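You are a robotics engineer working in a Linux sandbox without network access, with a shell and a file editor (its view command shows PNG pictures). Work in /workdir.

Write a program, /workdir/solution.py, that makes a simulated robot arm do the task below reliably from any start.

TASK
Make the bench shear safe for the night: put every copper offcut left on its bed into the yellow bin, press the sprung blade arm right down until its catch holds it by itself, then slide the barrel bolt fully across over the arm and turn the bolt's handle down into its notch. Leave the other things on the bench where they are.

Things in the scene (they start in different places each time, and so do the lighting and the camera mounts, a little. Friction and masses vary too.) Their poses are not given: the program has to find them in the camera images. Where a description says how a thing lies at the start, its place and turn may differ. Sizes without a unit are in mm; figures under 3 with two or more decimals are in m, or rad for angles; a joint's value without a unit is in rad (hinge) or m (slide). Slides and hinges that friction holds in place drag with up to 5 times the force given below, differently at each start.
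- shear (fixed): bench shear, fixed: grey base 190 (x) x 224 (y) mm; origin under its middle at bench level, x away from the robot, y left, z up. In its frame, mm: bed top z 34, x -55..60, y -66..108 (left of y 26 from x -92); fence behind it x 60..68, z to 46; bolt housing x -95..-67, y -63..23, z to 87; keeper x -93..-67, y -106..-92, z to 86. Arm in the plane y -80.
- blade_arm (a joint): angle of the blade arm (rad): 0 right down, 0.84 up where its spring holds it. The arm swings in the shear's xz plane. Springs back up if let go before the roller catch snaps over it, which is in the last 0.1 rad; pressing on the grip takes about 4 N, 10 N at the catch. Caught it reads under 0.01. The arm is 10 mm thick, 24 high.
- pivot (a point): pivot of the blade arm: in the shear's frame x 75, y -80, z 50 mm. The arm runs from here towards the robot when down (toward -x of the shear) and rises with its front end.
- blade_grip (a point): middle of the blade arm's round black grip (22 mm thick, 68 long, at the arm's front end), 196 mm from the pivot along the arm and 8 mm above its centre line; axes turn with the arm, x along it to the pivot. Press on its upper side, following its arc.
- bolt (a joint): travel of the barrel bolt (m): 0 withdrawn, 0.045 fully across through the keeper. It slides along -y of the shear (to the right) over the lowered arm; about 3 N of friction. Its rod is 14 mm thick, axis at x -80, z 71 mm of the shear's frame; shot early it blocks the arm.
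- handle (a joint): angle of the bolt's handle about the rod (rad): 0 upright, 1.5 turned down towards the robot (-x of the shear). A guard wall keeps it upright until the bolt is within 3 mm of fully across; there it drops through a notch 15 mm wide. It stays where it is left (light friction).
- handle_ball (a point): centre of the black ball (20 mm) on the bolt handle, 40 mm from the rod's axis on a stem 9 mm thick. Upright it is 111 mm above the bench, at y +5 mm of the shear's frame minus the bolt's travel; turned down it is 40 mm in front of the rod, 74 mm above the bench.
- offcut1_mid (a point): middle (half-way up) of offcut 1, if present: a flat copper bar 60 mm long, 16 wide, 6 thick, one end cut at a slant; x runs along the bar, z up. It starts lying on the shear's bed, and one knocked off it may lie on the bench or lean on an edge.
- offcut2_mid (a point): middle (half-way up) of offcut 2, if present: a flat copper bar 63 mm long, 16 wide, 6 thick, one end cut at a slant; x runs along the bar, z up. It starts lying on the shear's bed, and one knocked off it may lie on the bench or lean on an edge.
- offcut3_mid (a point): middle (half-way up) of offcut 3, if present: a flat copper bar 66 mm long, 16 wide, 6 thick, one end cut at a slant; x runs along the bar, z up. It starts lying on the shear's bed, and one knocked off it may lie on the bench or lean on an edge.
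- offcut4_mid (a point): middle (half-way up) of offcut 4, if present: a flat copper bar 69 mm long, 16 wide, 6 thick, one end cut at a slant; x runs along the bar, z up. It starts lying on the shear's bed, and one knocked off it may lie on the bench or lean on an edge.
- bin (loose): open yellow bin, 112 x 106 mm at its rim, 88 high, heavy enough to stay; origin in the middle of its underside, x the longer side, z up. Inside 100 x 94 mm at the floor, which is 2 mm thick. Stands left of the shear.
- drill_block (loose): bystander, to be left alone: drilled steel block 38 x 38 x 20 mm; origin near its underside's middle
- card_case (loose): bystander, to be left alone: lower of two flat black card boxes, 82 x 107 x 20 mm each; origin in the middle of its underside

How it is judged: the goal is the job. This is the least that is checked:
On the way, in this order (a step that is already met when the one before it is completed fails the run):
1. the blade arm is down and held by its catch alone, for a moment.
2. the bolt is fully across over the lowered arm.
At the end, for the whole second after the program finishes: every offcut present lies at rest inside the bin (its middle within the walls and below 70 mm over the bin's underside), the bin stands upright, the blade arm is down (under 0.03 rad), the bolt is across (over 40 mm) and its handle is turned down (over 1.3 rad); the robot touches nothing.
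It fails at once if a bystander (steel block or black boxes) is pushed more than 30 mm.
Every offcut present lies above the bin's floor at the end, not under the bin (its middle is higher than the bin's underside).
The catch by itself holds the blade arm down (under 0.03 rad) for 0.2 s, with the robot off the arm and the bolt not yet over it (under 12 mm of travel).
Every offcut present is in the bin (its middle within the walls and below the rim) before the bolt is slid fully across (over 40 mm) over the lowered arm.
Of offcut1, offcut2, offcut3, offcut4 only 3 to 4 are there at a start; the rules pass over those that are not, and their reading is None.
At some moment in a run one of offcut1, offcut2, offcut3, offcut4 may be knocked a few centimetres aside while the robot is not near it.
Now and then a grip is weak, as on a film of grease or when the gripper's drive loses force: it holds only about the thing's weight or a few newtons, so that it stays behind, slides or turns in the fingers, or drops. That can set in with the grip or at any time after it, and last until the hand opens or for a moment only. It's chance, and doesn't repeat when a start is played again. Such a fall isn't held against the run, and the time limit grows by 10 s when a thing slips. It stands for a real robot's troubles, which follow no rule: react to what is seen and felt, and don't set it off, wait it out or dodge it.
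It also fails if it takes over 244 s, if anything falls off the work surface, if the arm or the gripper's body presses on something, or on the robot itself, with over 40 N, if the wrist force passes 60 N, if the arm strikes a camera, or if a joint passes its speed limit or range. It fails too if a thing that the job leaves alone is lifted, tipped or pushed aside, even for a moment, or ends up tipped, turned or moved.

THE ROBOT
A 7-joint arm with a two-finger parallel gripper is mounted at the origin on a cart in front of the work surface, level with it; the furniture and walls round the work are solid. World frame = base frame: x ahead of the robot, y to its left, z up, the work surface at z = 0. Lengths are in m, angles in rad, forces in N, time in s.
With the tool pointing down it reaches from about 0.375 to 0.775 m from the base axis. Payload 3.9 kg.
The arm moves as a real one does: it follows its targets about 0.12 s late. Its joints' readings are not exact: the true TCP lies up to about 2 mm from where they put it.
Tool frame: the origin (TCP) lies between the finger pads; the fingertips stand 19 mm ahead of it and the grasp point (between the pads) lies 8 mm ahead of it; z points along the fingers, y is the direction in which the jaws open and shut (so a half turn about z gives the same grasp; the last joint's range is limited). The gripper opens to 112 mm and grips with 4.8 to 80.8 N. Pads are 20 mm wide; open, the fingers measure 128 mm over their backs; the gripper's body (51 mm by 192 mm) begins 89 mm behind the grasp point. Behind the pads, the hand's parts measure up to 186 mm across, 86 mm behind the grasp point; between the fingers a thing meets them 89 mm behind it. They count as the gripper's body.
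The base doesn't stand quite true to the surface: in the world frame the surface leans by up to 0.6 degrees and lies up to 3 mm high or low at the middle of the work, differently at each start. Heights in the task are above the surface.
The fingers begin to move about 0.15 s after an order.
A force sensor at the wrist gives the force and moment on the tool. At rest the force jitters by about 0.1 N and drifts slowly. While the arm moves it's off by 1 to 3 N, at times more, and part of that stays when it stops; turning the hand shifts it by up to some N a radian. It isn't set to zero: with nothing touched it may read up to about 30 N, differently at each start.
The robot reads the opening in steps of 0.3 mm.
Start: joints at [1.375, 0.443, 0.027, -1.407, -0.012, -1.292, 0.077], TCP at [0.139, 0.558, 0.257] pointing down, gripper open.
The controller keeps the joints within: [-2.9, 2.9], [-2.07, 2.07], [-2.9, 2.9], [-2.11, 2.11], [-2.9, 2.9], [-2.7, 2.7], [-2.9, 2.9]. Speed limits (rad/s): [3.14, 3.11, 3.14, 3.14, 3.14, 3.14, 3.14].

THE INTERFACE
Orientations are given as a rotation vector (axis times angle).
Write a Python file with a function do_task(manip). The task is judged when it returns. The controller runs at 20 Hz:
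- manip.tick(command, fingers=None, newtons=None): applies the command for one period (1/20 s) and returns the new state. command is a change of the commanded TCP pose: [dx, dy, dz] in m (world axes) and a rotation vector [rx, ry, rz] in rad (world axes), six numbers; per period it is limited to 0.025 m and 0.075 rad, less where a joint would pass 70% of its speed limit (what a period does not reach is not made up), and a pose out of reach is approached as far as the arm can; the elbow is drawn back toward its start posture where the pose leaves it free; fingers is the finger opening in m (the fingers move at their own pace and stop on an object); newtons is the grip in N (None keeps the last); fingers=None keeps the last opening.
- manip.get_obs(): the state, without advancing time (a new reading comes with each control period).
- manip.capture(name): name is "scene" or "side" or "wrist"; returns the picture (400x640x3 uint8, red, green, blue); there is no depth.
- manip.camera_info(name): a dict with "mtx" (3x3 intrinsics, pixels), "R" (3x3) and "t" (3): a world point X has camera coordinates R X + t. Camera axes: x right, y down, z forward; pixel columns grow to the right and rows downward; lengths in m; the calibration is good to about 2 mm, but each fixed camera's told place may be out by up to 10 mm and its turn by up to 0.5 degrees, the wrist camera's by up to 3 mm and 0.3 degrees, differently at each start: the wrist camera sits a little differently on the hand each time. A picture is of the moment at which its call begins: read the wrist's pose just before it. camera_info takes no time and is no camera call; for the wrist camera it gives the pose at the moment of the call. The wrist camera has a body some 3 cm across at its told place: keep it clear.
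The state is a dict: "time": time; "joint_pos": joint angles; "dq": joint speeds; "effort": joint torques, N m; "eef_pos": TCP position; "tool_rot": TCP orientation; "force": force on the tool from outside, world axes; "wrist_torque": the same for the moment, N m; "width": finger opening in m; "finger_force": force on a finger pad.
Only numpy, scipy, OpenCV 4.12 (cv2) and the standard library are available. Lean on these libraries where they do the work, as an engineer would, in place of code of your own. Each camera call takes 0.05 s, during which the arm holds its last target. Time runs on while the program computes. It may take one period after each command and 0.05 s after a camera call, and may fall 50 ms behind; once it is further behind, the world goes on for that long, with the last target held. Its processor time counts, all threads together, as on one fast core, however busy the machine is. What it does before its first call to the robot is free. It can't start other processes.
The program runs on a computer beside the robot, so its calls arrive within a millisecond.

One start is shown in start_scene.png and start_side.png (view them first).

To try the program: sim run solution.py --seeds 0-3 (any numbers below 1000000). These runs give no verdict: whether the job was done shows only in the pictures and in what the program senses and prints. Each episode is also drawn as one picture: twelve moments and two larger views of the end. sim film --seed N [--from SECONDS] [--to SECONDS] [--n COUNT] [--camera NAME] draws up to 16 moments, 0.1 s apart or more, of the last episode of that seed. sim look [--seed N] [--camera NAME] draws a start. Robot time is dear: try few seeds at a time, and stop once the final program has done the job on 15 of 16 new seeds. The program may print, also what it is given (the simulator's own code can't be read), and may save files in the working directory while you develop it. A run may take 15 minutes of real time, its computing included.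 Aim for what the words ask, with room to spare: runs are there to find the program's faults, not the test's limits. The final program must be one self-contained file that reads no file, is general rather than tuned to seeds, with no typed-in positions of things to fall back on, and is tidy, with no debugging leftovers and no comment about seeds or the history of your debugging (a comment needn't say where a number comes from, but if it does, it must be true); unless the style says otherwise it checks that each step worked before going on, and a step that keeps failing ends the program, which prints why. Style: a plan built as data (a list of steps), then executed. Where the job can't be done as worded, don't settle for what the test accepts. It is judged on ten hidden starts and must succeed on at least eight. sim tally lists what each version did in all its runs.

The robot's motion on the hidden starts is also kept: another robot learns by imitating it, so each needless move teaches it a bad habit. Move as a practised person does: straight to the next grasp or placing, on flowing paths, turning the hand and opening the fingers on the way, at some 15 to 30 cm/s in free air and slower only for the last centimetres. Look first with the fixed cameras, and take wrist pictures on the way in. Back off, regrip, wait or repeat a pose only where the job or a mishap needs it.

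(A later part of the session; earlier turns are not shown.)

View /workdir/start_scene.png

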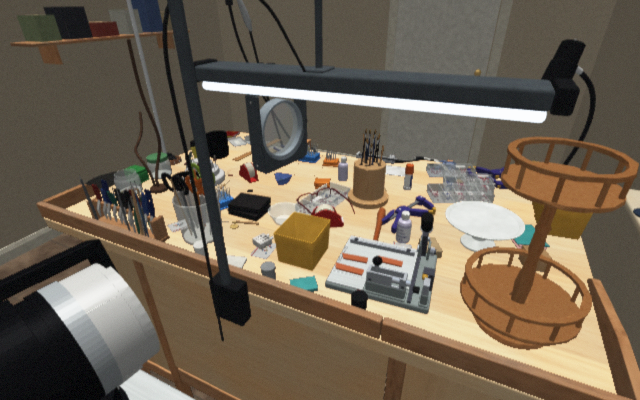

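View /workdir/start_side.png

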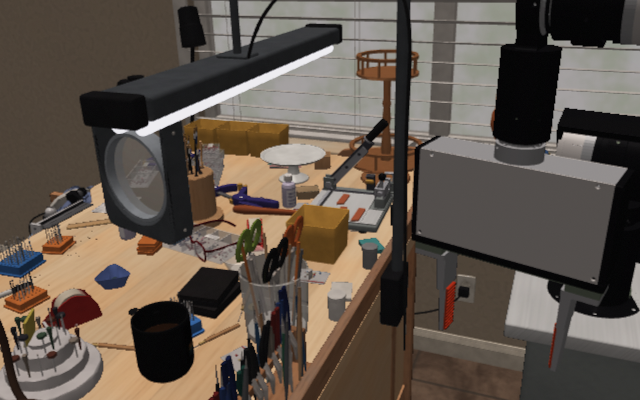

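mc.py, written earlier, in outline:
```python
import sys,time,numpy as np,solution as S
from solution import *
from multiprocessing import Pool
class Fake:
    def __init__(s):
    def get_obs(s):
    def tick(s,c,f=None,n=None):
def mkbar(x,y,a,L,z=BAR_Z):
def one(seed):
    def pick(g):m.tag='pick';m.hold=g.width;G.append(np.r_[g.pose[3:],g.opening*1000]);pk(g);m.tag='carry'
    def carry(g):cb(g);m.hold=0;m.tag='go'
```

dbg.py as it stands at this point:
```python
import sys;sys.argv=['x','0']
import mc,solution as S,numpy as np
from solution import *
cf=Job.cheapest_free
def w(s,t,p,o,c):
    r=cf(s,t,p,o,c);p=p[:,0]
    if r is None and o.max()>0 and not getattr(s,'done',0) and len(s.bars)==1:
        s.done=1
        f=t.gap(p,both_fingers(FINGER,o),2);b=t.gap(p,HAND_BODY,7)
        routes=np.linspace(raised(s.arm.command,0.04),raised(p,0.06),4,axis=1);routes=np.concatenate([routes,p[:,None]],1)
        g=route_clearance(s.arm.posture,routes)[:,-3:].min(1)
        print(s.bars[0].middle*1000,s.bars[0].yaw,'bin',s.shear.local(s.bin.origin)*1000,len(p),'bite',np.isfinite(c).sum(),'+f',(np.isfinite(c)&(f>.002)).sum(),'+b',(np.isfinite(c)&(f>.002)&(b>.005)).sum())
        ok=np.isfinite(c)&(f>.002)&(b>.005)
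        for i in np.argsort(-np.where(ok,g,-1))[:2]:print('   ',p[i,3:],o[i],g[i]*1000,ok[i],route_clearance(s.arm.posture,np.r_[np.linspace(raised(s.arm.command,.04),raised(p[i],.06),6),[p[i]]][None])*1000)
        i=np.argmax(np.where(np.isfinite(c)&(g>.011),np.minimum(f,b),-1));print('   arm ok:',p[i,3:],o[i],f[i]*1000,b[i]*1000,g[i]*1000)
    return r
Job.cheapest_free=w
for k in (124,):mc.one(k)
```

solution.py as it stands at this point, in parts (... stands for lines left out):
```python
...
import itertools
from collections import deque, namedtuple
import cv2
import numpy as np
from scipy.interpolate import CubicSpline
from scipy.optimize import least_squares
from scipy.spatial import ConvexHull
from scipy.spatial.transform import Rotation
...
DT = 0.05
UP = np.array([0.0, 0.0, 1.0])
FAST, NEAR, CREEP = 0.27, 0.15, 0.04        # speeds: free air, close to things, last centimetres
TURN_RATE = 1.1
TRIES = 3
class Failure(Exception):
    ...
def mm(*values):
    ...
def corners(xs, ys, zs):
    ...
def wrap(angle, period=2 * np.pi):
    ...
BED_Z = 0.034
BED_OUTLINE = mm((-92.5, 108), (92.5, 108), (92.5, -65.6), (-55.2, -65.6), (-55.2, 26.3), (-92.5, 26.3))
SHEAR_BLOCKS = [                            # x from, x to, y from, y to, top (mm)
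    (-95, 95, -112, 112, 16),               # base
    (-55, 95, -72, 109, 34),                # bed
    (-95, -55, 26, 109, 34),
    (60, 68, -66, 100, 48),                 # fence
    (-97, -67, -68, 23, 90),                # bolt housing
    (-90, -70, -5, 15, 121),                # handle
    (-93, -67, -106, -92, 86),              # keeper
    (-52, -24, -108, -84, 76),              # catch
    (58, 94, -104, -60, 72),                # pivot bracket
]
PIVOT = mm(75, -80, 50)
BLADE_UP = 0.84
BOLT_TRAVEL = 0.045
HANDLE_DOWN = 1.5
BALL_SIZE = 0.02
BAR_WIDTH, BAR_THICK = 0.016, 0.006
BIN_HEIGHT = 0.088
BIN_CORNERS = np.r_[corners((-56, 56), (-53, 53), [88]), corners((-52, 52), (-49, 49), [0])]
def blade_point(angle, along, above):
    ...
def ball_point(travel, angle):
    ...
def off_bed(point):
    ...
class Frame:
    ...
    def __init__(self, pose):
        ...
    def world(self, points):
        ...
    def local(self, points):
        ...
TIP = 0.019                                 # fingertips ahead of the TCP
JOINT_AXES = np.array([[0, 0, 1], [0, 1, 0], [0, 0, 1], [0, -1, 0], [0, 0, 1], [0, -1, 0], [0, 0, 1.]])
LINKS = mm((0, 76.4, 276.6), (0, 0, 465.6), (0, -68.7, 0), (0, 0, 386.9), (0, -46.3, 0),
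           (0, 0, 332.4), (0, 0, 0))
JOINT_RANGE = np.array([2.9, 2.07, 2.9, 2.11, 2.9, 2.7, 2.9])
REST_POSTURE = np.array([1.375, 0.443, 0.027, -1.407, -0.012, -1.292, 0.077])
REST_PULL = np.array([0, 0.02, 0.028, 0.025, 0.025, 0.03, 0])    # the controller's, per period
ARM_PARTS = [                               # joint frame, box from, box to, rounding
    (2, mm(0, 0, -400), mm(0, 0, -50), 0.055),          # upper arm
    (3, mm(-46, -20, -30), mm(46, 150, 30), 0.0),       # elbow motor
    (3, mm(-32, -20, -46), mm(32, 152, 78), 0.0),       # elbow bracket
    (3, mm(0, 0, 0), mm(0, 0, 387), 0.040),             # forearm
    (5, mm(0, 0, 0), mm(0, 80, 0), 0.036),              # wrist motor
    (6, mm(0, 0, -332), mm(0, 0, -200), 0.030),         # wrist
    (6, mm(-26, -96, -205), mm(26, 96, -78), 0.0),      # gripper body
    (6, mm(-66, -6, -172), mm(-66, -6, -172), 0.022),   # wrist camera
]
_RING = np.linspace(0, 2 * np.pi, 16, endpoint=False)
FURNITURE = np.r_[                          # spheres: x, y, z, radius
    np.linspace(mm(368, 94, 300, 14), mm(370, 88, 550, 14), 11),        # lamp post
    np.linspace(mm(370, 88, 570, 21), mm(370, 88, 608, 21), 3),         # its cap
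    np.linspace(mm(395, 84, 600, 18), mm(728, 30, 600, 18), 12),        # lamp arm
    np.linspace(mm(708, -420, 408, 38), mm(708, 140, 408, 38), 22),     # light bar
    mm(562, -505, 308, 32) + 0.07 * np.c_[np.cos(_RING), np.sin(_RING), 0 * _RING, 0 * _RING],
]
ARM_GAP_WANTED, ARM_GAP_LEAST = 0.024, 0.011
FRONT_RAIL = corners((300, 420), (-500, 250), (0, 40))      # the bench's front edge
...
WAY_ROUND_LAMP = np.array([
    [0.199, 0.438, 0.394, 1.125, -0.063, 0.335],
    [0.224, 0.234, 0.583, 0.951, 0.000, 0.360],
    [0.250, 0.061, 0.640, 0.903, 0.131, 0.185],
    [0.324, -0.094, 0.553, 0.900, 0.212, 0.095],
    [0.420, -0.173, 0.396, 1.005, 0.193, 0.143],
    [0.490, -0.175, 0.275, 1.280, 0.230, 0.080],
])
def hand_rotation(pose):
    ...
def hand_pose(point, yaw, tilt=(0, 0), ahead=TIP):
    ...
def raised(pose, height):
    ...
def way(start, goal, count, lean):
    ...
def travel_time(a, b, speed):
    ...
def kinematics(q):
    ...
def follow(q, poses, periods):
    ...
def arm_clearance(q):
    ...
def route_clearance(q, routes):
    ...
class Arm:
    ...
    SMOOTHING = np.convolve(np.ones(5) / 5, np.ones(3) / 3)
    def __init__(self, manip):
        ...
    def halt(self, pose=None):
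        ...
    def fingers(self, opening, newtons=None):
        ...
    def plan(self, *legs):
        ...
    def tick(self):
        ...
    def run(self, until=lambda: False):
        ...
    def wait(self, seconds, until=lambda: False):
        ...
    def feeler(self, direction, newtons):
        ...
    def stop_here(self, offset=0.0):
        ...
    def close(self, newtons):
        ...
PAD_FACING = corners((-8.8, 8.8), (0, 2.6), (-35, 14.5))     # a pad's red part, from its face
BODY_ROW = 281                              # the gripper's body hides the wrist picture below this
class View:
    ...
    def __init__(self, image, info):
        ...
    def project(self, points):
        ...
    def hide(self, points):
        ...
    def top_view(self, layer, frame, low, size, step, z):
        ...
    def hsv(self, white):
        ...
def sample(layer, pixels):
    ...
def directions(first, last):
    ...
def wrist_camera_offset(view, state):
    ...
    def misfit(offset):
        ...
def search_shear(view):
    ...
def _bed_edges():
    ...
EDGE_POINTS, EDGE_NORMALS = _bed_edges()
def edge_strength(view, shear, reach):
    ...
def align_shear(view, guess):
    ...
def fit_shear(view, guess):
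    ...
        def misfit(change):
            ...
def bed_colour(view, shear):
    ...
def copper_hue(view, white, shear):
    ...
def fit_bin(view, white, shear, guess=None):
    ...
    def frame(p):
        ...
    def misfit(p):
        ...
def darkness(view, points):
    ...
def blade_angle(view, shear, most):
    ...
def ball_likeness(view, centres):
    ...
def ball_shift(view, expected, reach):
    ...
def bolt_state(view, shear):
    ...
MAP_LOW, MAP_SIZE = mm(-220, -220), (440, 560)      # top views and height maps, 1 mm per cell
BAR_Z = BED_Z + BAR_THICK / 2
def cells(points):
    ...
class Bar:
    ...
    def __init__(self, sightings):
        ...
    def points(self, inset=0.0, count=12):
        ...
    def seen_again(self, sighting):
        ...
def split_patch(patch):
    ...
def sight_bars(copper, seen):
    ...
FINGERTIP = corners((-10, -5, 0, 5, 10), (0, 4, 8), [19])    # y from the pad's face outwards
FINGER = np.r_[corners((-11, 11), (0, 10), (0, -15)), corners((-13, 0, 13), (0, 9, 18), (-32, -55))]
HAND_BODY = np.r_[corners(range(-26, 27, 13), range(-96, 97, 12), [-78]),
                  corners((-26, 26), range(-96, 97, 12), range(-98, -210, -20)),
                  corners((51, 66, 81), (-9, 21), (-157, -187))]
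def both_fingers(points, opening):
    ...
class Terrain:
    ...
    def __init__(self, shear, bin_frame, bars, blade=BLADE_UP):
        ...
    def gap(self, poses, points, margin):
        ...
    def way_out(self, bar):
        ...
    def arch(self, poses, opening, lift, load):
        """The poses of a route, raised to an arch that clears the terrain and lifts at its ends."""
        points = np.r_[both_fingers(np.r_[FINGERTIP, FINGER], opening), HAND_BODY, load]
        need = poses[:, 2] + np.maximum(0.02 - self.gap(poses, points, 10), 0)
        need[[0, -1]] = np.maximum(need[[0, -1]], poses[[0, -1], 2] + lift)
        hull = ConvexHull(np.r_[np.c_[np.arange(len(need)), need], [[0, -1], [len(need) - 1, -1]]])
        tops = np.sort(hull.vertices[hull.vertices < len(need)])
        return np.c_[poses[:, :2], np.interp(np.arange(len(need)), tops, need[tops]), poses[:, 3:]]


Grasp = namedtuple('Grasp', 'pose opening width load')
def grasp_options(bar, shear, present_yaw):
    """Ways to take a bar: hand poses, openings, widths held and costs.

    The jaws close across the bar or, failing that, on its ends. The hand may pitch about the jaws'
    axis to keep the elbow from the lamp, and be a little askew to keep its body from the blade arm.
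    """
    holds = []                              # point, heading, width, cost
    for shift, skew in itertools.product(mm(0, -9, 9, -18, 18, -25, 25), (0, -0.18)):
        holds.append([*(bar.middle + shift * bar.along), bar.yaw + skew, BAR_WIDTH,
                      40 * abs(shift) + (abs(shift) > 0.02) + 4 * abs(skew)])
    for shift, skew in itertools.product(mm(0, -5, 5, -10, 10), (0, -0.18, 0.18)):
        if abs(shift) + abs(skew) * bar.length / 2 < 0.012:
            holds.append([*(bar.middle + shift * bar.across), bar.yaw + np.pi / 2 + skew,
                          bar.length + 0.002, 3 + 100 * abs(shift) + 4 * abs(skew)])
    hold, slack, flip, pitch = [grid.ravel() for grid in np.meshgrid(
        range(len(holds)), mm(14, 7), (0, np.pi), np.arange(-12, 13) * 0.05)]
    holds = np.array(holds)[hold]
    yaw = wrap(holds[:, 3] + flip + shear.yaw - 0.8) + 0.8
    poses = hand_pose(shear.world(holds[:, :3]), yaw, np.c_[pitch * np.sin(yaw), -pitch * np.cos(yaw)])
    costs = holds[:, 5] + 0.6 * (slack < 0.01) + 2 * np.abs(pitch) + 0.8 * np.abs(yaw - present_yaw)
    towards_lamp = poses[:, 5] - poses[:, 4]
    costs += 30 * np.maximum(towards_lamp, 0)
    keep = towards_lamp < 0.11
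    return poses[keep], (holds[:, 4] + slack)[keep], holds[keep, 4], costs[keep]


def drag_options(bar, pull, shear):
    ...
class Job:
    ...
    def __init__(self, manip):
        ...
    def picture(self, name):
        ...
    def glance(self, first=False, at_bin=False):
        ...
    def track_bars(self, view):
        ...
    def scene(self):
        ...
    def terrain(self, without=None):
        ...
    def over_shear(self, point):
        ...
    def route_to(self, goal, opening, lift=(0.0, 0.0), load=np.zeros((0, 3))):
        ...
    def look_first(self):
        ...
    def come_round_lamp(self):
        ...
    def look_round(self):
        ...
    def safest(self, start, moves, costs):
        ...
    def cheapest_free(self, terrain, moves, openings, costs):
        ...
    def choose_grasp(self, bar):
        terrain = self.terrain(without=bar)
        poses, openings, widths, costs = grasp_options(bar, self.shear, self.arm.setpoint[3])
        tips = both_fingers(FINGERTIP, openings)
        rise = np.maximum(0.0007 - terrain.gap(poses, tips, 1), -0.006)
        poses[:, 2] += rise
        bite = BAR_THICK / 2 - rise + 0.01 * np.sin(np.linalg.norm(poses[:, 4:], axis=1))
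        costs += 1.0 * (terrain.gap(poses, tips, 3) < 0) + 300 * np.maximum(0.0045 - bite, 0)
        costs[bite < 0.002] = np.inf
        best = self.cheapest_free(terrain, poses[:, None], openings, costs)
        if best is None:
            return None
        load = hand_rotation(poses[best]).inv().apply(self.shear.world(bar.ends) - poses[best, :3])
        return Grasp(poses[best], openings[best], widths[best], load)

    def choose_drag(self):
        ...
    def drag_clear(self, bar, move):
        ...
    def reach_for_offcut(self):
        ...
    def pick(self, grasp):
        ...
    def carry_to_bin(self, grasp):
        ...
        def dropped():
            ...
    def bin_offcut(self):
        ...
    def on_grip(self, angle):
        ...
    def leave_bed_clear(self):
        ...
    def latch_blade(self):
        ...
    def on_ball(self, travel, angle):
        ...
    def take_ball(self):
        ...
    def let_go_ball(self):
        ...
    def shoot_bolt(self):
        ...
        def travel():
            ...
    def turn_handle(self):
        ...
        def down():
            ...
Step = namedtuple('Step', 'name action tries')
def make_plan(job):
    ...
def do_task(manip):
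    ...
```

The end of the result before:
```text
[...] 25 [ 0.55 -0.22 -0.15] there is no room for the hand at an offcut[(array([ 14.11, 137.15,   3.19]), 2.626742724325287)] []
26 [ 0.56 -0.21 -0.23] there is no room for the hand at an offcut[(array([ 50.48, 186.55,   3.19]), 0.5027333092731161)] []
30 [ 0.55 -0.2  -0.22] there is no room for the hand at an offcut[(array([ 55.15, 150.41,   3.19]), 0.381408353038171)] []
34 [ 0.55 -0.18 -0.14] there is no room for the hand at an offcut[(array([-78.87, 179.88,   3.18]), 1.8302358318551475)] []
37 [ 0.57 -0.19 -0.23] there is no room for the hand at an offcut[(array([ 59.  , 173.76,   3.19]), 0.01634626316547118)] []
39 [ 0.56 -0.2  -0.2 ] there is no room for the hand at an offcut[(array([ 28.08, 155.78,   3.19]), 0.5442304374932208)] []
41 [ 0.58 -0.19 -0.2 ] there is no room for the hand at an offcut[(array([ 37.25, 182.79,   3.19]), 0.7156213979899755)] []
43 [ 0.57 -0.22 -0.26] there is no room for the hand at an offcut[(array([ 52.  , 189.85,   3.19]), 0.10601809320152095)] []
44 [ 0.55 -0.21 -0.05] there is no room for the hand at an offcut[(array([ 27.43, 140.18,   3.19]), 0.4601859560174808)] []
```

```bash
cd /workdir && cat > dbg.py <<'EOF'
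import sys;M=sys.argv[1];K=list(map(int,sys.argv[2:]));sys.argv=['x',M]
import mc,solution as S,numpy as np
from solution import *
np.set_printoptions(precision=2)
rt=Job.route_to
def w(s,goal,opening,lift=(0,0),load=np.zeros((0,3))):
    start,t=s.arm.setpoint,s.terrain();Ls=[(0,0),(.05,-.05),(.1,-.1),(.2,-.2),(.1,0),(.2,0),(0,-.1),(0,-.2),(.1,-.25),(-.1,0),(-.1,-.1),(.3,-.1)]
    R=np.array([t.arch(np.linspace(start,goal,13)+np.outer(np.sin(np.linspace(0,np.pi,13)),[0,0,0,0,*l]),opening,lift,load) for l in Ls])
    g=route_clearance(s.arm.posture,R)[:,:-1]*1000
    if g[:4].min(1).max()<12:
        print(start,goal,lift,s.arm.posture)
        for l,x in zip(Ls,g):print('   ',l,x.round())
    return rt(s,goal,opening,lift,load)
Job.route_to=w
for k in K:print(k,mc.one(k)[:2])
EOF
sed -i "/if __name__!='__main__':print/d" mc.py; export OMP_NUM_THREADS=1; python3 dbg.py 0 51 206 183; python3 dbg.py 1 82 100
```

```text
[ 0.53  0.06  0.09  1.32  0.3  -0.1 ] [ 0.6  -0.23  0.05  1.53  0.   -0.  ] (0, 0.06) [-0.09  0.5   0.11 -1.82  0.36 -0.76 -1.57]
    (0, 0) [39. 49. 57. 49. 42. 34. 26. 20. 12.  6. -0. -6.]
    (0.05, -0.05) [42. 55. 59. 55. 48. 41. 33. 24. 17.  7.  0. -6.]
    (0.1, -0.1) [46. 52. 55. 58. 56. 48. 40. 31. 21. 11.  1. -6.]
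    (0.2, -0.2) [46. 46. 47. 49. 54. 60. 59. 46. 33. 18.  3. -6.]
    (0.1, 0) [46. 58. 59. 50. 40. 31. 25. 20. 13.  6. -1. -6.]
    (0.2, 0) [53. 59. 51. 40. 35. 33. 31. 22. 14.  6. -1. -6.]
    (0, -0.1) [38. 49. 53. 56. 55. 47. 39. 31. 20. 10.  2. -6.]
    (0, -0.2) [39. 44. 43. 44. 47. 52. 57. 46. 32. 18.  4. -6.]
    (0.1, -0.25) [44. 41. 40. 41. 44. 49. 56. 54. 39. 22.  5. -6.]
    (-0.1, 0) [31. 36. 40. 46. 40. 34. 26. 19. 13.  6.  0. -6.]
    (-0.1, -0.1) [31. 35. 40. 47. 54. 48. 39. 30. 21. 11.  2. -6.]
    (0.3, -0.1) [50. 53. 58. 54. 55. 55. 45. 35. 23. 11.  1. -6.]
51 (23.37191665452153, '')
[ 0.54  0.06  0.09  1.87  0.3  -0.1 ] [ 0.56 -0.29  0.26  1.84  0.    0.  ] (0, 0) [-0.11  0.48  0.14 -1.81  0.33 -0.78 -2.09]
    (0, 0) [43. 56. 47. 41. 36. 32. 29. 25. 21. 18. 15. 12.]
    (0.05, -0.05) [47. 57. 54. 49. 45. 41. 36. 32. 27. 22. 17. 12.]
    (0.1, -0.1) [50. 54. 58. 59. 55. 50. 44. 38. 32. 26. 18. 12.]
    (0.2, -0.2) [48. 48. 51. 55. 61. 67. 60. 51. 41. 32. 22. 12.]
    (0.1, 0) [51. 57. 49. 42. 37. 32. 28. 24. 21. 19. 15. 12.]
    (0.2, 0) [55. 59. 50. 43. 36. 32. 28. 25. 21. 18. 16. 12.]
    (0, -0.1) [43. 53. 57. 58. 55. 51. 45. 38. 32. 25. 18. 12.]
    (0, -0.2) [43. 47. 47. 49. 54. 60. 59. 51. 41. 31. 21. 12.]
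    (0.1, -0.25) [46. 44. 44. 46. 51. 58. 66. 57. 46. 35. 23. 12.]
    (-0.1, 0) [36. 43. 47. 40. 35. 31. 28. 24. 21. 17. 15. 12.]
    (-0.1, -0.1) [36. 43. 51. 57. 54. 50. 44. 38. 31. 25. 18. 12.]
    (0.3, -0.1) [52. 56. 62. 60. 56. 51. 46. 39. 33. 25. 19. 12.]
206 (9.849556876952398, 'go')
183 (9.888487585176305, 'go')
[ 0.58 -0.21  0.05  1.23  0.09 -0.03] [ 0.58  0.04  0.09  1.23  0.3  -0.1 ] (0.04, 0) [-0.34  0.74 -0.   -1.47  0.13 -0.94 -1.64]
    (0, 0) [-3. -4. -1.  3.  4.  8. 12. 15. 20. 25. 29. 34.]
    (0.05, -0.05) [-1.  1.  7.  9. 13. 17. 19. 23. 26. 28. 31. 34.]
    (0.1, -0.1) [ 1.  7. 13. 18. 23. 26. 29. 30. 31. 32. 33. 34.]
    (0.2, -0.2) [ 5. 17. 27. 36. 43. 46. 48. 47. 45. 41. 37. 34.]
    (0.1, 0) [-4. -3. -0.  3.  8. 11. 16. 20. 23. 27. 30. 34.]
    (0.2, 0) [-5. -2.  2.  6. 12. 17. 21. 25. 28. 30. 32. 34.]
    (0, -0.1) [ 2.  6. 12. 18. 21. 25. 27. 27. 29. 30. 31. 34.]
    (0, -0.2) [ 7. 16. 26. 35. 40. 44. 45. 43. 41. 37. 34. 34.]
    (0.1, -0.25) [ 8. 21. 33. 43. 51. 54. 56. 53. 48. 42. 37. 34.]
    (-0.1, 0) [-4. -2. -1.  0.  3.  8.  9. 14. 18. 23. 28. 34.]
    (-0.1, -0.1) [ 1.  8. 12. 17. 21. 24. 25. 27. 27. 28. 30. 34.]
    (0.3, -0.1) [ 0.  7. 14. 23. 28. 34. 37. 38. 38. 37. 36. 34.]
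82 (19.60677279642269, 'go')
100 (0.08774971192517661, 'carry')
```

```bash
cd /workdir && cat > dbg2.py <<'EOF'
import sys;M=sys.argv[1];K=list(map(int,sys.argv[2:]));sys.argv=['x',M]
import mc,solution as S,numpy as np
from solution import *
np.set_printoptions(precision=2)
def who(q):
    origins,rots=kinematics(q[None]);r=[]
    for k,(joint,low,high,rounding) in enumerate(ARM_PARTS):
        points = (FURNITURE[:, :3] - origins[joint if joint < 6 else 7][:, None]) @ rots[joint]
        d=np.sqrt((np.maximum(np.maximum(low - points, points - high), 0) ** 2).sum(2))[0]-FURNITURE[:,3]-rounding
        r.append((round(d.min()*1000),k,(FURNITURE[d.argmin(),:3]*1000).round().tolist()))
    return sorted(r)[:2],origins[7,0]*1000,q
F=[];o=mc.Fake.__init__
def ini(s):o(s);F.append(s)
mc.Fake.__init__=ini
rt=Job.route_to
def w(s,goal,opening,lift=(0,0),load=np.zeros((0,3))):
    try:return rt(s,goal,opening,lift,load)
    except Failure:
        r=s.terrain().arch(way(s.arm.setpoint,goal,13,.1),opening,lift,load);q=s.arm.posture[None]
        for a,b in zip(r,np.r_[r[1:],[goal],[goal]]):q=follow(q,b[None],travel_time(a,b,NEAR)[None]/DT);print('    ',who(q[0]))
        raise
Job.route_to=w
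for k in K:
    r=mc.one(k);Q=np.array(F[-1].Q);g=arm_clearance(Q);print(k,r[:2],who(Q[g.argmin()]))
EOF
export OMP_NUM_THREADS=1; python3 dbg2.py 0 51 206 183 174 4 179; python3 dbg2.py 1 82 100
```

```text
     ([(46, 3, [370.0, 88.0, 570.0]), (74, 6, [368.0, 94.0, 300.0])], array([539.84,  36.41, 133.54]), array([-0.13,  0.44,  0.11, -1.78,  0.35, -0.85, -1.6 ]))
     ([(64, 3, [370.0, 88.0, 570.0]), (73, 6, [708.0, -47.0, 408.0])], array([544.86,  11.8 , 137.4 ]), array([-0.18,  0.44,  0.1 , -1.77,  0.35, -0.86, -1.67]))
     ([(68, 6, [708.0, -73.0, 408.0]), (77, 2, [370.0, 88.0, 608.0])], array([549.88, -12.81, 141.25]), array([-0.22,  0.44,  0.1 , -1.75,  0.35, -0.88, -1.72]))
     ([(63, 6, [708.0, -100.0, 408.0]), (69, 2, [370.0, 88.0, 608.0])], array([554.9 , -37.42, 145.11]), array([-0.26,  0.45,  0.1 , -1.72,  0.34, -0.9 , -1.77]))
     ([(56, 6, [708.0, -100.0, 408.0]), (61, 2, [370.0, 88.0, 608.0])], array([559.92, -62.03, 148.96]), array([-0.29,  0.46,  0.09, -1.69,  0.32, -0.92, -1.81]))
     ([(48, 6, [708.0, -127.0, 408.0]), (53, 2, [370.0, 88.0, 608.0])], array([564.94, -86.64, 152.82]), array([-0.31,  0.48,  0.08, -1.65,  0.3 , -0.95, -1.83]))
     ([(40, 6, [708.0, -153.0, 408.0]), (45, 2, [370.0, 88.0, 608.0])], array([ 569.96, -111.25,  156.67]), array([-0.32,  0.49,  0.08, -1.6 ,  0.26, -0.98, -1.84]))
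     ([(31, 6, [708.0, -153.0, 408.0]), (37, 2, [370.0, 88.0, 608.0])], array([ 574.98, -135.86,  160.53]), array([-0.33,  0.52,  0.07, -1.55,  0.21, -1.02, -1.85]))
     ([(21, 6, [708.0, -180.0, 408.0]), (30, 2, [370.0, 88.0, 608.0])], array([ 580.  , -160.47,  164.38]), array([-0.34,  0.54,  0.06, -1.5 ,  0.16, -1.06, -1.84]))
     ([(11, 6, [708.0, -180.0, 408.0]), (23, 2, [370.0, 88.0, 608.0])], array([ 585.02, -185.08,  168.24]), array([-0.34,  0.57,  0.05, -1.44,  0.1 , -1.1 , -1.84]))
     ([(1, 6, [708.0, -207.0, 408.0]), (21, 2, [370.0, 88.0, 608.0])], array([ 590.03, -209.68,  172.09]), array([-0.33,  0.6 ,  0.04, -1.38,  0.04, -1.15, -1.84]))
     ([(-6, 6, [708.0, -233.0, 408.0]), (21, 2, [370.0, 88.0, 608.0])], array([ 595.05, -234.29,  175.95]), array([-0.33,  0.63,  0.03, -1.31, -0.02, -1.2 , -1.83]))
     ([(18, 4, [708.0, -153.0, 408.0]), (22, 2, [370.0, 88.0, 570.0])], array([ 594.88, -234.28,   53.59]), array([-0.33,  0.76,  0.03, -1.43, -0.02, -0.95, -1.83]))
51 (23.37191665452153, '') ([(23, 2, [370.0, 88.0, 608.0]), (48, 1, [370.0, 88.0, 608.0])], array([ 540.69, -130.12,  123.27]), array([-0.33,  0.59, -0.02, -1.56,  0.34, -1.08, -1.91]))
206 (9.849556876952398, 'go') ([(10, 2, [370.0, 88.0, 608.0]), (39, 1, [370.0, 88.0, 608.0])], array([ 579.83, -151.22,  119.17]), array([-0.3 ,  0.61,  0.02, -1.51,  0.18, -1.01, -2.26]))
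183 (9.888487585176305, 'go') ([(10, 2, [370.0, 88.0, 608.0]), (41, 1, [370.0, 88.0, 608.0])], array([ 580.81, -137.37,  119.23]), array([-0.3 ,  0.61,  0.03, -1.51,  0.21, -1.02, -1.99]))
174 (9.18801992748719, 'pick') ([(9, 4, [708.0, -153.0, 408.0]), (12, 2, [370.0, 88.0, 570.0])], array([ 593.03, -185.72,   71.28]), array([-0.3 ,  0.74,  0.01, -1.41,  0.09, -1.04, -2.09]))
4 (9.813470053917417, 'pick') ([(10, 4, [708.0, -153.0, 408.0]), (12, 2, [370.0, 88.0, 608.0])], array([ 593.02, -209.9 ,   70.67]), array([-0.3 ,  0.75, -0.  , -1.41,  0.05, -1.02, -2.24]))
179 (9.900635424576878, 'go') ([(10, 2, [370.0, 88.0, 608.0]), (41, 1, [370.0, 88.0, 608.0])], array([ 581.09, -134.7 ,  118.76]), array([-0.3 ,  0.61,  0.05, -1.51,  0.19, -1.03, -2.07]))
     ([(1, 6, [708.0, -233.0, 408.0]), (28, 2, [370.0, 88.0, 608.0])], array([ 584.12, -190.45,  199.81]), array([-0.35,  0.56,  0.02, -1.37,  0.15, -1.2 , -1.61]))
     ([(7, 6, [708.0, -207.0, 408.0]), (32, 2, [370.0, 88.0, 608.0])], array([ 584.4 , -169.53,  195.42]), array([-0.35,  0.54,  0.04, -1.42,  0.19, -1.16, -1.62]))
     ([(13, 6, [708.0, -207.0, 408.0]), (37, 2, [370.0, 88.0, 608.0])], array([ 584.43, -148.61,  190.86]), array([-0.36,  0.52,  0.06, -1.46,  0.24, -1.12, -1.64]))
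     ([(18, 6, [708.0, -180.0, 408.0]), (42, 2, [370.0, 88.0, 608.0])], array([ 584.46, -127.68,  186.3 ]), array([-0.36,  0.51,  0.07, -1.5 ,  0.28, -1.09, -1.65]))
     ([(23, 6, [708.0, -180.0, 408.0]), (46, 2, [370.0, 88.0, 608.0])], array([ 584.49, -106.76,  181.74]), array([-0.35,  0.49,  0.08, -1.54,  0.31, -1.05, -1.65]))
     ([(26, 6, [708.0, -153.0, 408.0]), (49, 2, [370.0, 88.0, 608.0])], array([584.53, -85.83, 177.18]), array([-0.33,  0.49,  0.1 , -1.57,  0.33, -1.02, -1.65]))
     ([(29, 6, [708.0, -127.0, 408.0]), (52, 2, [370.0, 88.0, 608.0])], array([584.56, -64.91, 172.62]), array([-0.31,  0.48,  0.1 , -1.59,  0.35, -1.  , -1.63]))
     ([(30, 6, [708.0, -127.0, 408.0]), (55, 2, [370.0, 88.0, 608.0])], array([584.59, -43.99, 168.06]), array([-0.28,  0.48,  0.11, -1.61,  0.36, -0.98, -1.6 ]))
     ([(31, 6, [708.0, -100.0, 408.0]), (58, 2, [370.0, 88.0, 608.0])], array([584.63, -23.06, 163.5 ]), array([-0.25,  0.48,  0.11, -1.62,  0.35, -0.96, -1.57]))
     ([(32, 6, [708.0, -73.0, 408.0]), (60, 2, [370.0, 88.0, 608.0])], array([584.66,  -2.14, 158.94]), array([-0.21,  0.48,  0.11, -1.63,  0.34, -0.95, -1.52]))
     ([(33, 6, [708.0, -47.0, 408.0]), (60, 3, [425.0, 79.0, 600.0])], array([584.69,  18.79, 154.38]), array([-0.16,  0.49,  0.11, -1.63,  0.32, -0.95, -1.47]))
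     ([(34, 6, [708.0, -20.0, 408.0]), (43, 3, [425.0, 79.0, 600.0])], array([584.72,  39.71, 149.82]), array([-0.12,  0.5 ,  0.11, -1.62,  0.31, -0.95, -1.42]))
     ([(24, 2, [370.0, 88.0, 608.0]), (48, 3, [370.0, 88.0, 570.0])], array([584.72,  39.71,  92.6 ]), array([-0.12,  0.57,  0.12, -1.67,  0.33, -0.83, -1.47]))
82 (19.60677279642269, 'go') ([(20, 2, [370.0, 88.0, 608.0]), (50, 1, [370.0, 88.0, 608.0])], array([ 583.86, -135.07,  122.46]), array([-0.33,  0.59,  0.04, -1.54,  0.27, -0.98, -1.76]))
100 (0.08774971192517661, 'carry') ([(0, 6, [708.0, -233.0, 408.0]), (29, 2, [370.0, 88.0, 608.0])], array([ 578.27, -209.87,  190.31]), array([-0.36,  0.59,  0.02, -1.35,  0.1 , -1.22, -1.72]))
```

```bash
cd /workdir && cat > e7.py <<'EOF'
exec(open('ed.py').read())
rep('''        need[[0, -1]] = np.maximum(need[[0, -1]], poses[[0, -1], 2] + lift)
''','''        ends = poses[[0, -1]]               # the hand moves straight up or down there
        need[[0, -1]] = ends[:, 2] + np.maximum(0.02 - self.gap(ends, points, 7), lift)
''')
between("    hold, slack, flip","    towards_lamp =",'''    hold, slack, flip, pitch, roll = [grid.ravel() for grid in np.meshgrid(
        range(len(holds)), mm(14, 7), (0, np.pi), np.arange(-12, 13) * 0.05, (0, -0.04))]
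    holds = np.array(holds)[hold]
    yaw = wrap(holds[:, 3] + flip + shear.yaw - 0.8) + 0.8
    tilts = np.c_[pitch * np.sin(yaw) + roll * np.cos(yaw), roll * np.sin(yaw) - pitch * np.cos(yaw)]
    poses = hand_pose(shear.world(holds[:, :3]), yaw, tilts)
    costs = (holds[:, 5] + 0.6 * (slack < 0.01) + 2 * np.abs(pitch) + 40 * np.abs(roll)
             + 0.8 * np.abs(yaw - present_yaw))
''')
rep('''    axis to keep the elbow from the lamp, and be a little askew to keep its body from the blade arm.
''','''    axis, roll a trifle and be a little askew, to keep clear of the lamp and the blade arm.
''')
rep('''        bite = BAR_THICK / 2 - rise + 0.01 * np.sin(np.linalg.norm(poses[:, 4:], axis=1))
''','''        pitch, roll, _ = np.abs(hand_rotation(poses).inv().apply(UP)).T
        bite = BAR_THICK / 2 - rise + 0.01 * pitch - widths / 2 * roll      # of the higher pad
''')
save()
EOF
python3 e7.py;  export OMP_NUM_THREADS=1 OPENBLAS_NUM_THREADS=1; python3 mc.py 0 240 | cut -c1-200; for m in 1 2; do python3 mc.py $m 160 | cut -c1-200|head -20; done
```

```text
arm [10.15 16.33 19.78 21.32 24.95]
body [ 5.62  6.13  9.25 11.11 13.26]
time [25.35 25.65 26.15 26.58 28.15]
cpu [40.73 41.95 44.2  55.37 69.17]
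10 blade 6 carry 4 [ 0.58 -0.2   0.26] [[1.98, 0.18, 0.08, 30.0], [1.62, 0.3, 0.01, 30.0], [2.02, 0.05, 0.02, 30.0], [1.91, 0.11, -0.0, 30.0]]
10 blade 9 carry 215 [ 0.57 -0.22  0.27] [[1.99, 0.18, 0.08, 30.0], [1.73, 0.25, 0.04, 30.0], [2.03, 0.04, 0.02, 30.0], [1.94, 0.06, -0.02, 30.0]]
12 blade 10 carry 206 [ 0.57 -0.2   0.27] [[1.89, 0.24, 0.08, 30.0], [1.82, 0.29, 0.07, 30.0], [1.97, 0.09, 0.04, 30.0], [1.87, 0.06, -0.02, 30.0]]
12 blade 10 carry 179 [ 0.57 -0.18  0.25] [[1.78, 0.29, 0.06, 30.0], [1.68, 0.35, 0.04, 30.0], [1.62, 0.15, 0.01, 30.0], [1.91, 0.11, -0.0, 30.0]]
13 go 9 carry 176 [ 0.57 -0.22  0.23] [[1.69, 0.2, 0.02, 30.0], [1.68, 0.25, 0.03, 30.0], [1.88, 0.05, 0.02, 30.0], [1.85, 0.06, -0.02, 30.0]]
21  6 carry 123 [ 0.57 -0.22 -0.15] [[1.55, 0.2, -0.0, 30.0], [1.55, 0.2, -0.0, 30.0], [1.59, 0.05, 0.0, 30.0], [1.31, 0.1, -0.03, 30.0]]
23 pick 6 carry 235 [ 0.56 -0.22 -0.23] [[1.38, 0.29, -0.06, 30.0], [1.53, 0.2, -0.01, 30.0], [1.25, 0.09, -0.03, 30.0], [1.5, 0.05, -0.0, 30.0]]
19 go 6 carry 102 [ 0.55 -0.2   0.17] [[1.94, 0.19, 0.07, 30.0], [1.86, 0.29, 0.08, 30.0], [1.91, 0.09, 0.03, 30.0], [1.73, 0.15, 0.02, 30.0]]
0 fail 0 drag
arm [-0.6  14.93 19.99 21.15 24.36]
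body [-2.79  0.55  6.88  9.49 13.21]
time [16.75 25.65 26.3  26.8  37.65]
cpu [39.39 40.89 42.55 44.46 70.47]
-1 carry 11 carry 82 [ 0.58 -0.18 -0.15] [[1.42, 0.35, -0.05, 30.0], [1.38, 0.34, -0.07, 30.0], [1.52, 0.15, -0.01, 23.0], [1.23, 0.09, -0.03, 30.0]]
8 pick 10 carry 110 [ 0.57 -0.2   0.11] [[1.52, 0.25, -0.01, 30.0], [1.51, 0.3, -0.02, 30.0], [1.66, 0.1, 0.01, 30.0], [1.79, 0.0, 0.0, 30.0]]
9 go 11 carry 124 [ 0.57 -0.19  0.25] [[1.8, 0.24, 0.06, 30.0], [1.84, 0.34, 0.09, 30.0], [2.12, 0.11, 0.02, 30.0], [1.89, 0.14, 0.05, 30.0]]
10 go 11 carry 153 [ 0.57 -0.2  -0.21] [[1.53, 0.35, -0.01, 30.0], [1.19, 0.28, -0.11, 30.0], [1.52, 0.05, -0.0, 30.0], [1.54, 0.0, 0.0, 23.0]]
10 blade 10 carry 4 [ 0.58 -0.2   0.26] [[1.97, 0.37, 0.16, 30.0], [1.62, 0.3, 0.01, 30.0], [2.02, 0.05, 0.02, 30.0], [1.91, 0.11, -0.0, 30.0]]
21 pick -3 drag 21 [ 0.57 -0.2   0.11] [[1.69, 0.25, 0.03, 30.0], [1.7, 0.3, 0.04, 30.0], [1.57, 0.15, 0.0, 30.0], [-16.07, 19.15, 0.0, -1.0], [1.63, 0.1, -0.03, 30.0]]
22 go -2 drag 14 [ 0.57 -0.21  0.11] [[1.67, 0.25, 0.02, 30.0], [1.56, 0.25, -0.0, 30.0], [1.57, 0.1, 0.0, 30.0], [-12.5, 21.65, 0.0, -1.0], [1.3, 0.09, -0.07, 30.0]]
19 pick -1 drag 6 [ 0.56 -0.21 -0.07] [[1.57, 0.25, 0.0, 30.0], [1.3, 0.29, -0.08, 30.0], [1.32, 0.1, -0.02, 30.0], [-12.5, 21.65, 0.0, -1.0], [1.33, 0.1, -0.02, 30.0]]
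3 fail 26 drag
56 [ 0.57 -0.22  0.26] there is no way past the lamp[] []
145 [ 0.56 -0.21  0.2 ] there is no room for the hand at an offcut[(array([ 46.32, -44.63,  37.  ]), 1.5315231327812524)] []
157 [ 0.55 -0.18 -0.06] there is no room for the hand at an offcut[(array([-38.7 , -54.27,  36.56]), 1.4980997841214494)] []
arm [10.15 14.4  19.6  21.7  26.23]
body [ 5.6   6.21  9.6  11.48 13.36]
time [14.85 18.16 26.23 27.1  30.9 ]
cpu [37.01 39.6  43.57 49.5  72.41]
10 blade 10 carry 4 [ 0.58 -0.2   0.26] [[1.81, 0.0, 0.0, 30.0], [1.62, 0.3, 0.01, 30.0], [2.02, 0.05, 0.02, 30.0], [1.91, 0.11, -0.0, 30.0]]
11 carry 6 carry 44 [ 0.55 -0.21 -0.05] [[1.59, 0.2, 0.0, 30.0], [1.7, 0.2, 0.02, 30.0], [1.39, 0.1, -0.02, 30.0], [1.8, 0.3, 0.03, 72.97]]
11 go 13 carry 49 [ 0.56 -0.2  -0.06] [[1.46, 0.3, -0.03, 30.0], [1.91, 0.34, 0.08, 30.0], [1.32, 0.15, -0.04, 30.0], [1.47, 0.1, -0.01, 30.0]]
12 pick 11 carry 143 [ 0.56 -0.18  0.  ] [[1.51, 0.5, -0.07, 30.0], [1.55, 0.3, -0.01, 30.0], [1.63, 0.15, 0.01, 30.0], [1.6, 0.15, 0.0, 30.0]]
12 pick 9 carry 137 [ 0.57 -0.21 -0.04] [[1.48, 0.39, -0.08, 79.97], [1.36, 0.24, -0.05, 30.0], [1.47, 0.25, -0.03, 30.0], [1.64, 0.05, -0.04, 30.0]]
15 pick 6 carry 57 [ 0.57 -0.2   0.18] [[0.25, 0.01, -0.05, 30.0], [1.67, 0.15, 0.02, 30.0], [1.93, 0.19, 0.07, 30.0], [1.58, 0.1, 0.0, 30.0]]
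21 pick 6 carry 123 [ 0.57 -0.22 -0.15] [[1.47, 0.4, -0.04, 79.97], [1.55, 0.2, -0.0, 30.0], [1.59, 0.05, 0.0, 30.0], [1.31, 0.1, -0.03, 30.0]]
22 go 6 carry 27 [ 0.57 -0.21 -0.2 ] [[1.5, 0.5, -0.03, 30.0], [1.28, 0.29, -0.09, 30.0], [1.51, 0.2, -0.01, 30.0], [1.47, 0.05, -0.01, 30.0]]
40 fail 0 drag
1 [ 0.56 -0.18 -0.19] there is no room for the hand at an offcut[(array([ -4.23, 139.38,   3.19]), 0.5044355773978149)] []
12 [ 0.55 -0.18 -0.17] there is no room for the hand at an offcut[(array([ 29.04, 134.09,   3.19]), 0.4218540945306599)] []
15 [ 0.57 -0.19 -0.08] there is no room for the hand at an offcut[(array([ 55.42, 173.5 ,   3.19]), 2.459744632937147)] []
16 [ 0.56 -0.2  -0.22] there is no room for the hand at an offcut[(array([ 27.72, 148.95,   3.19]), 2.133060269662005)] []
19 [ 0.56 -0.18 -0.12] there is no room for the hand at an offcut[(array([ 39.28, 150.14,   3.19]), 0.40555010348810827)] []
25 [ 0.55 -0.22 -0.15] there is no room for the hand at an offcut[(array([ 14.11, 137.15,   3.19]), 2.626742724325287)] []
26 [ 0.56 -0.21 -0.23] there is no room for the hand at an offcut[(array([ 50.48, 186.55,   3.19]), 0.5027333092731161)] []
```

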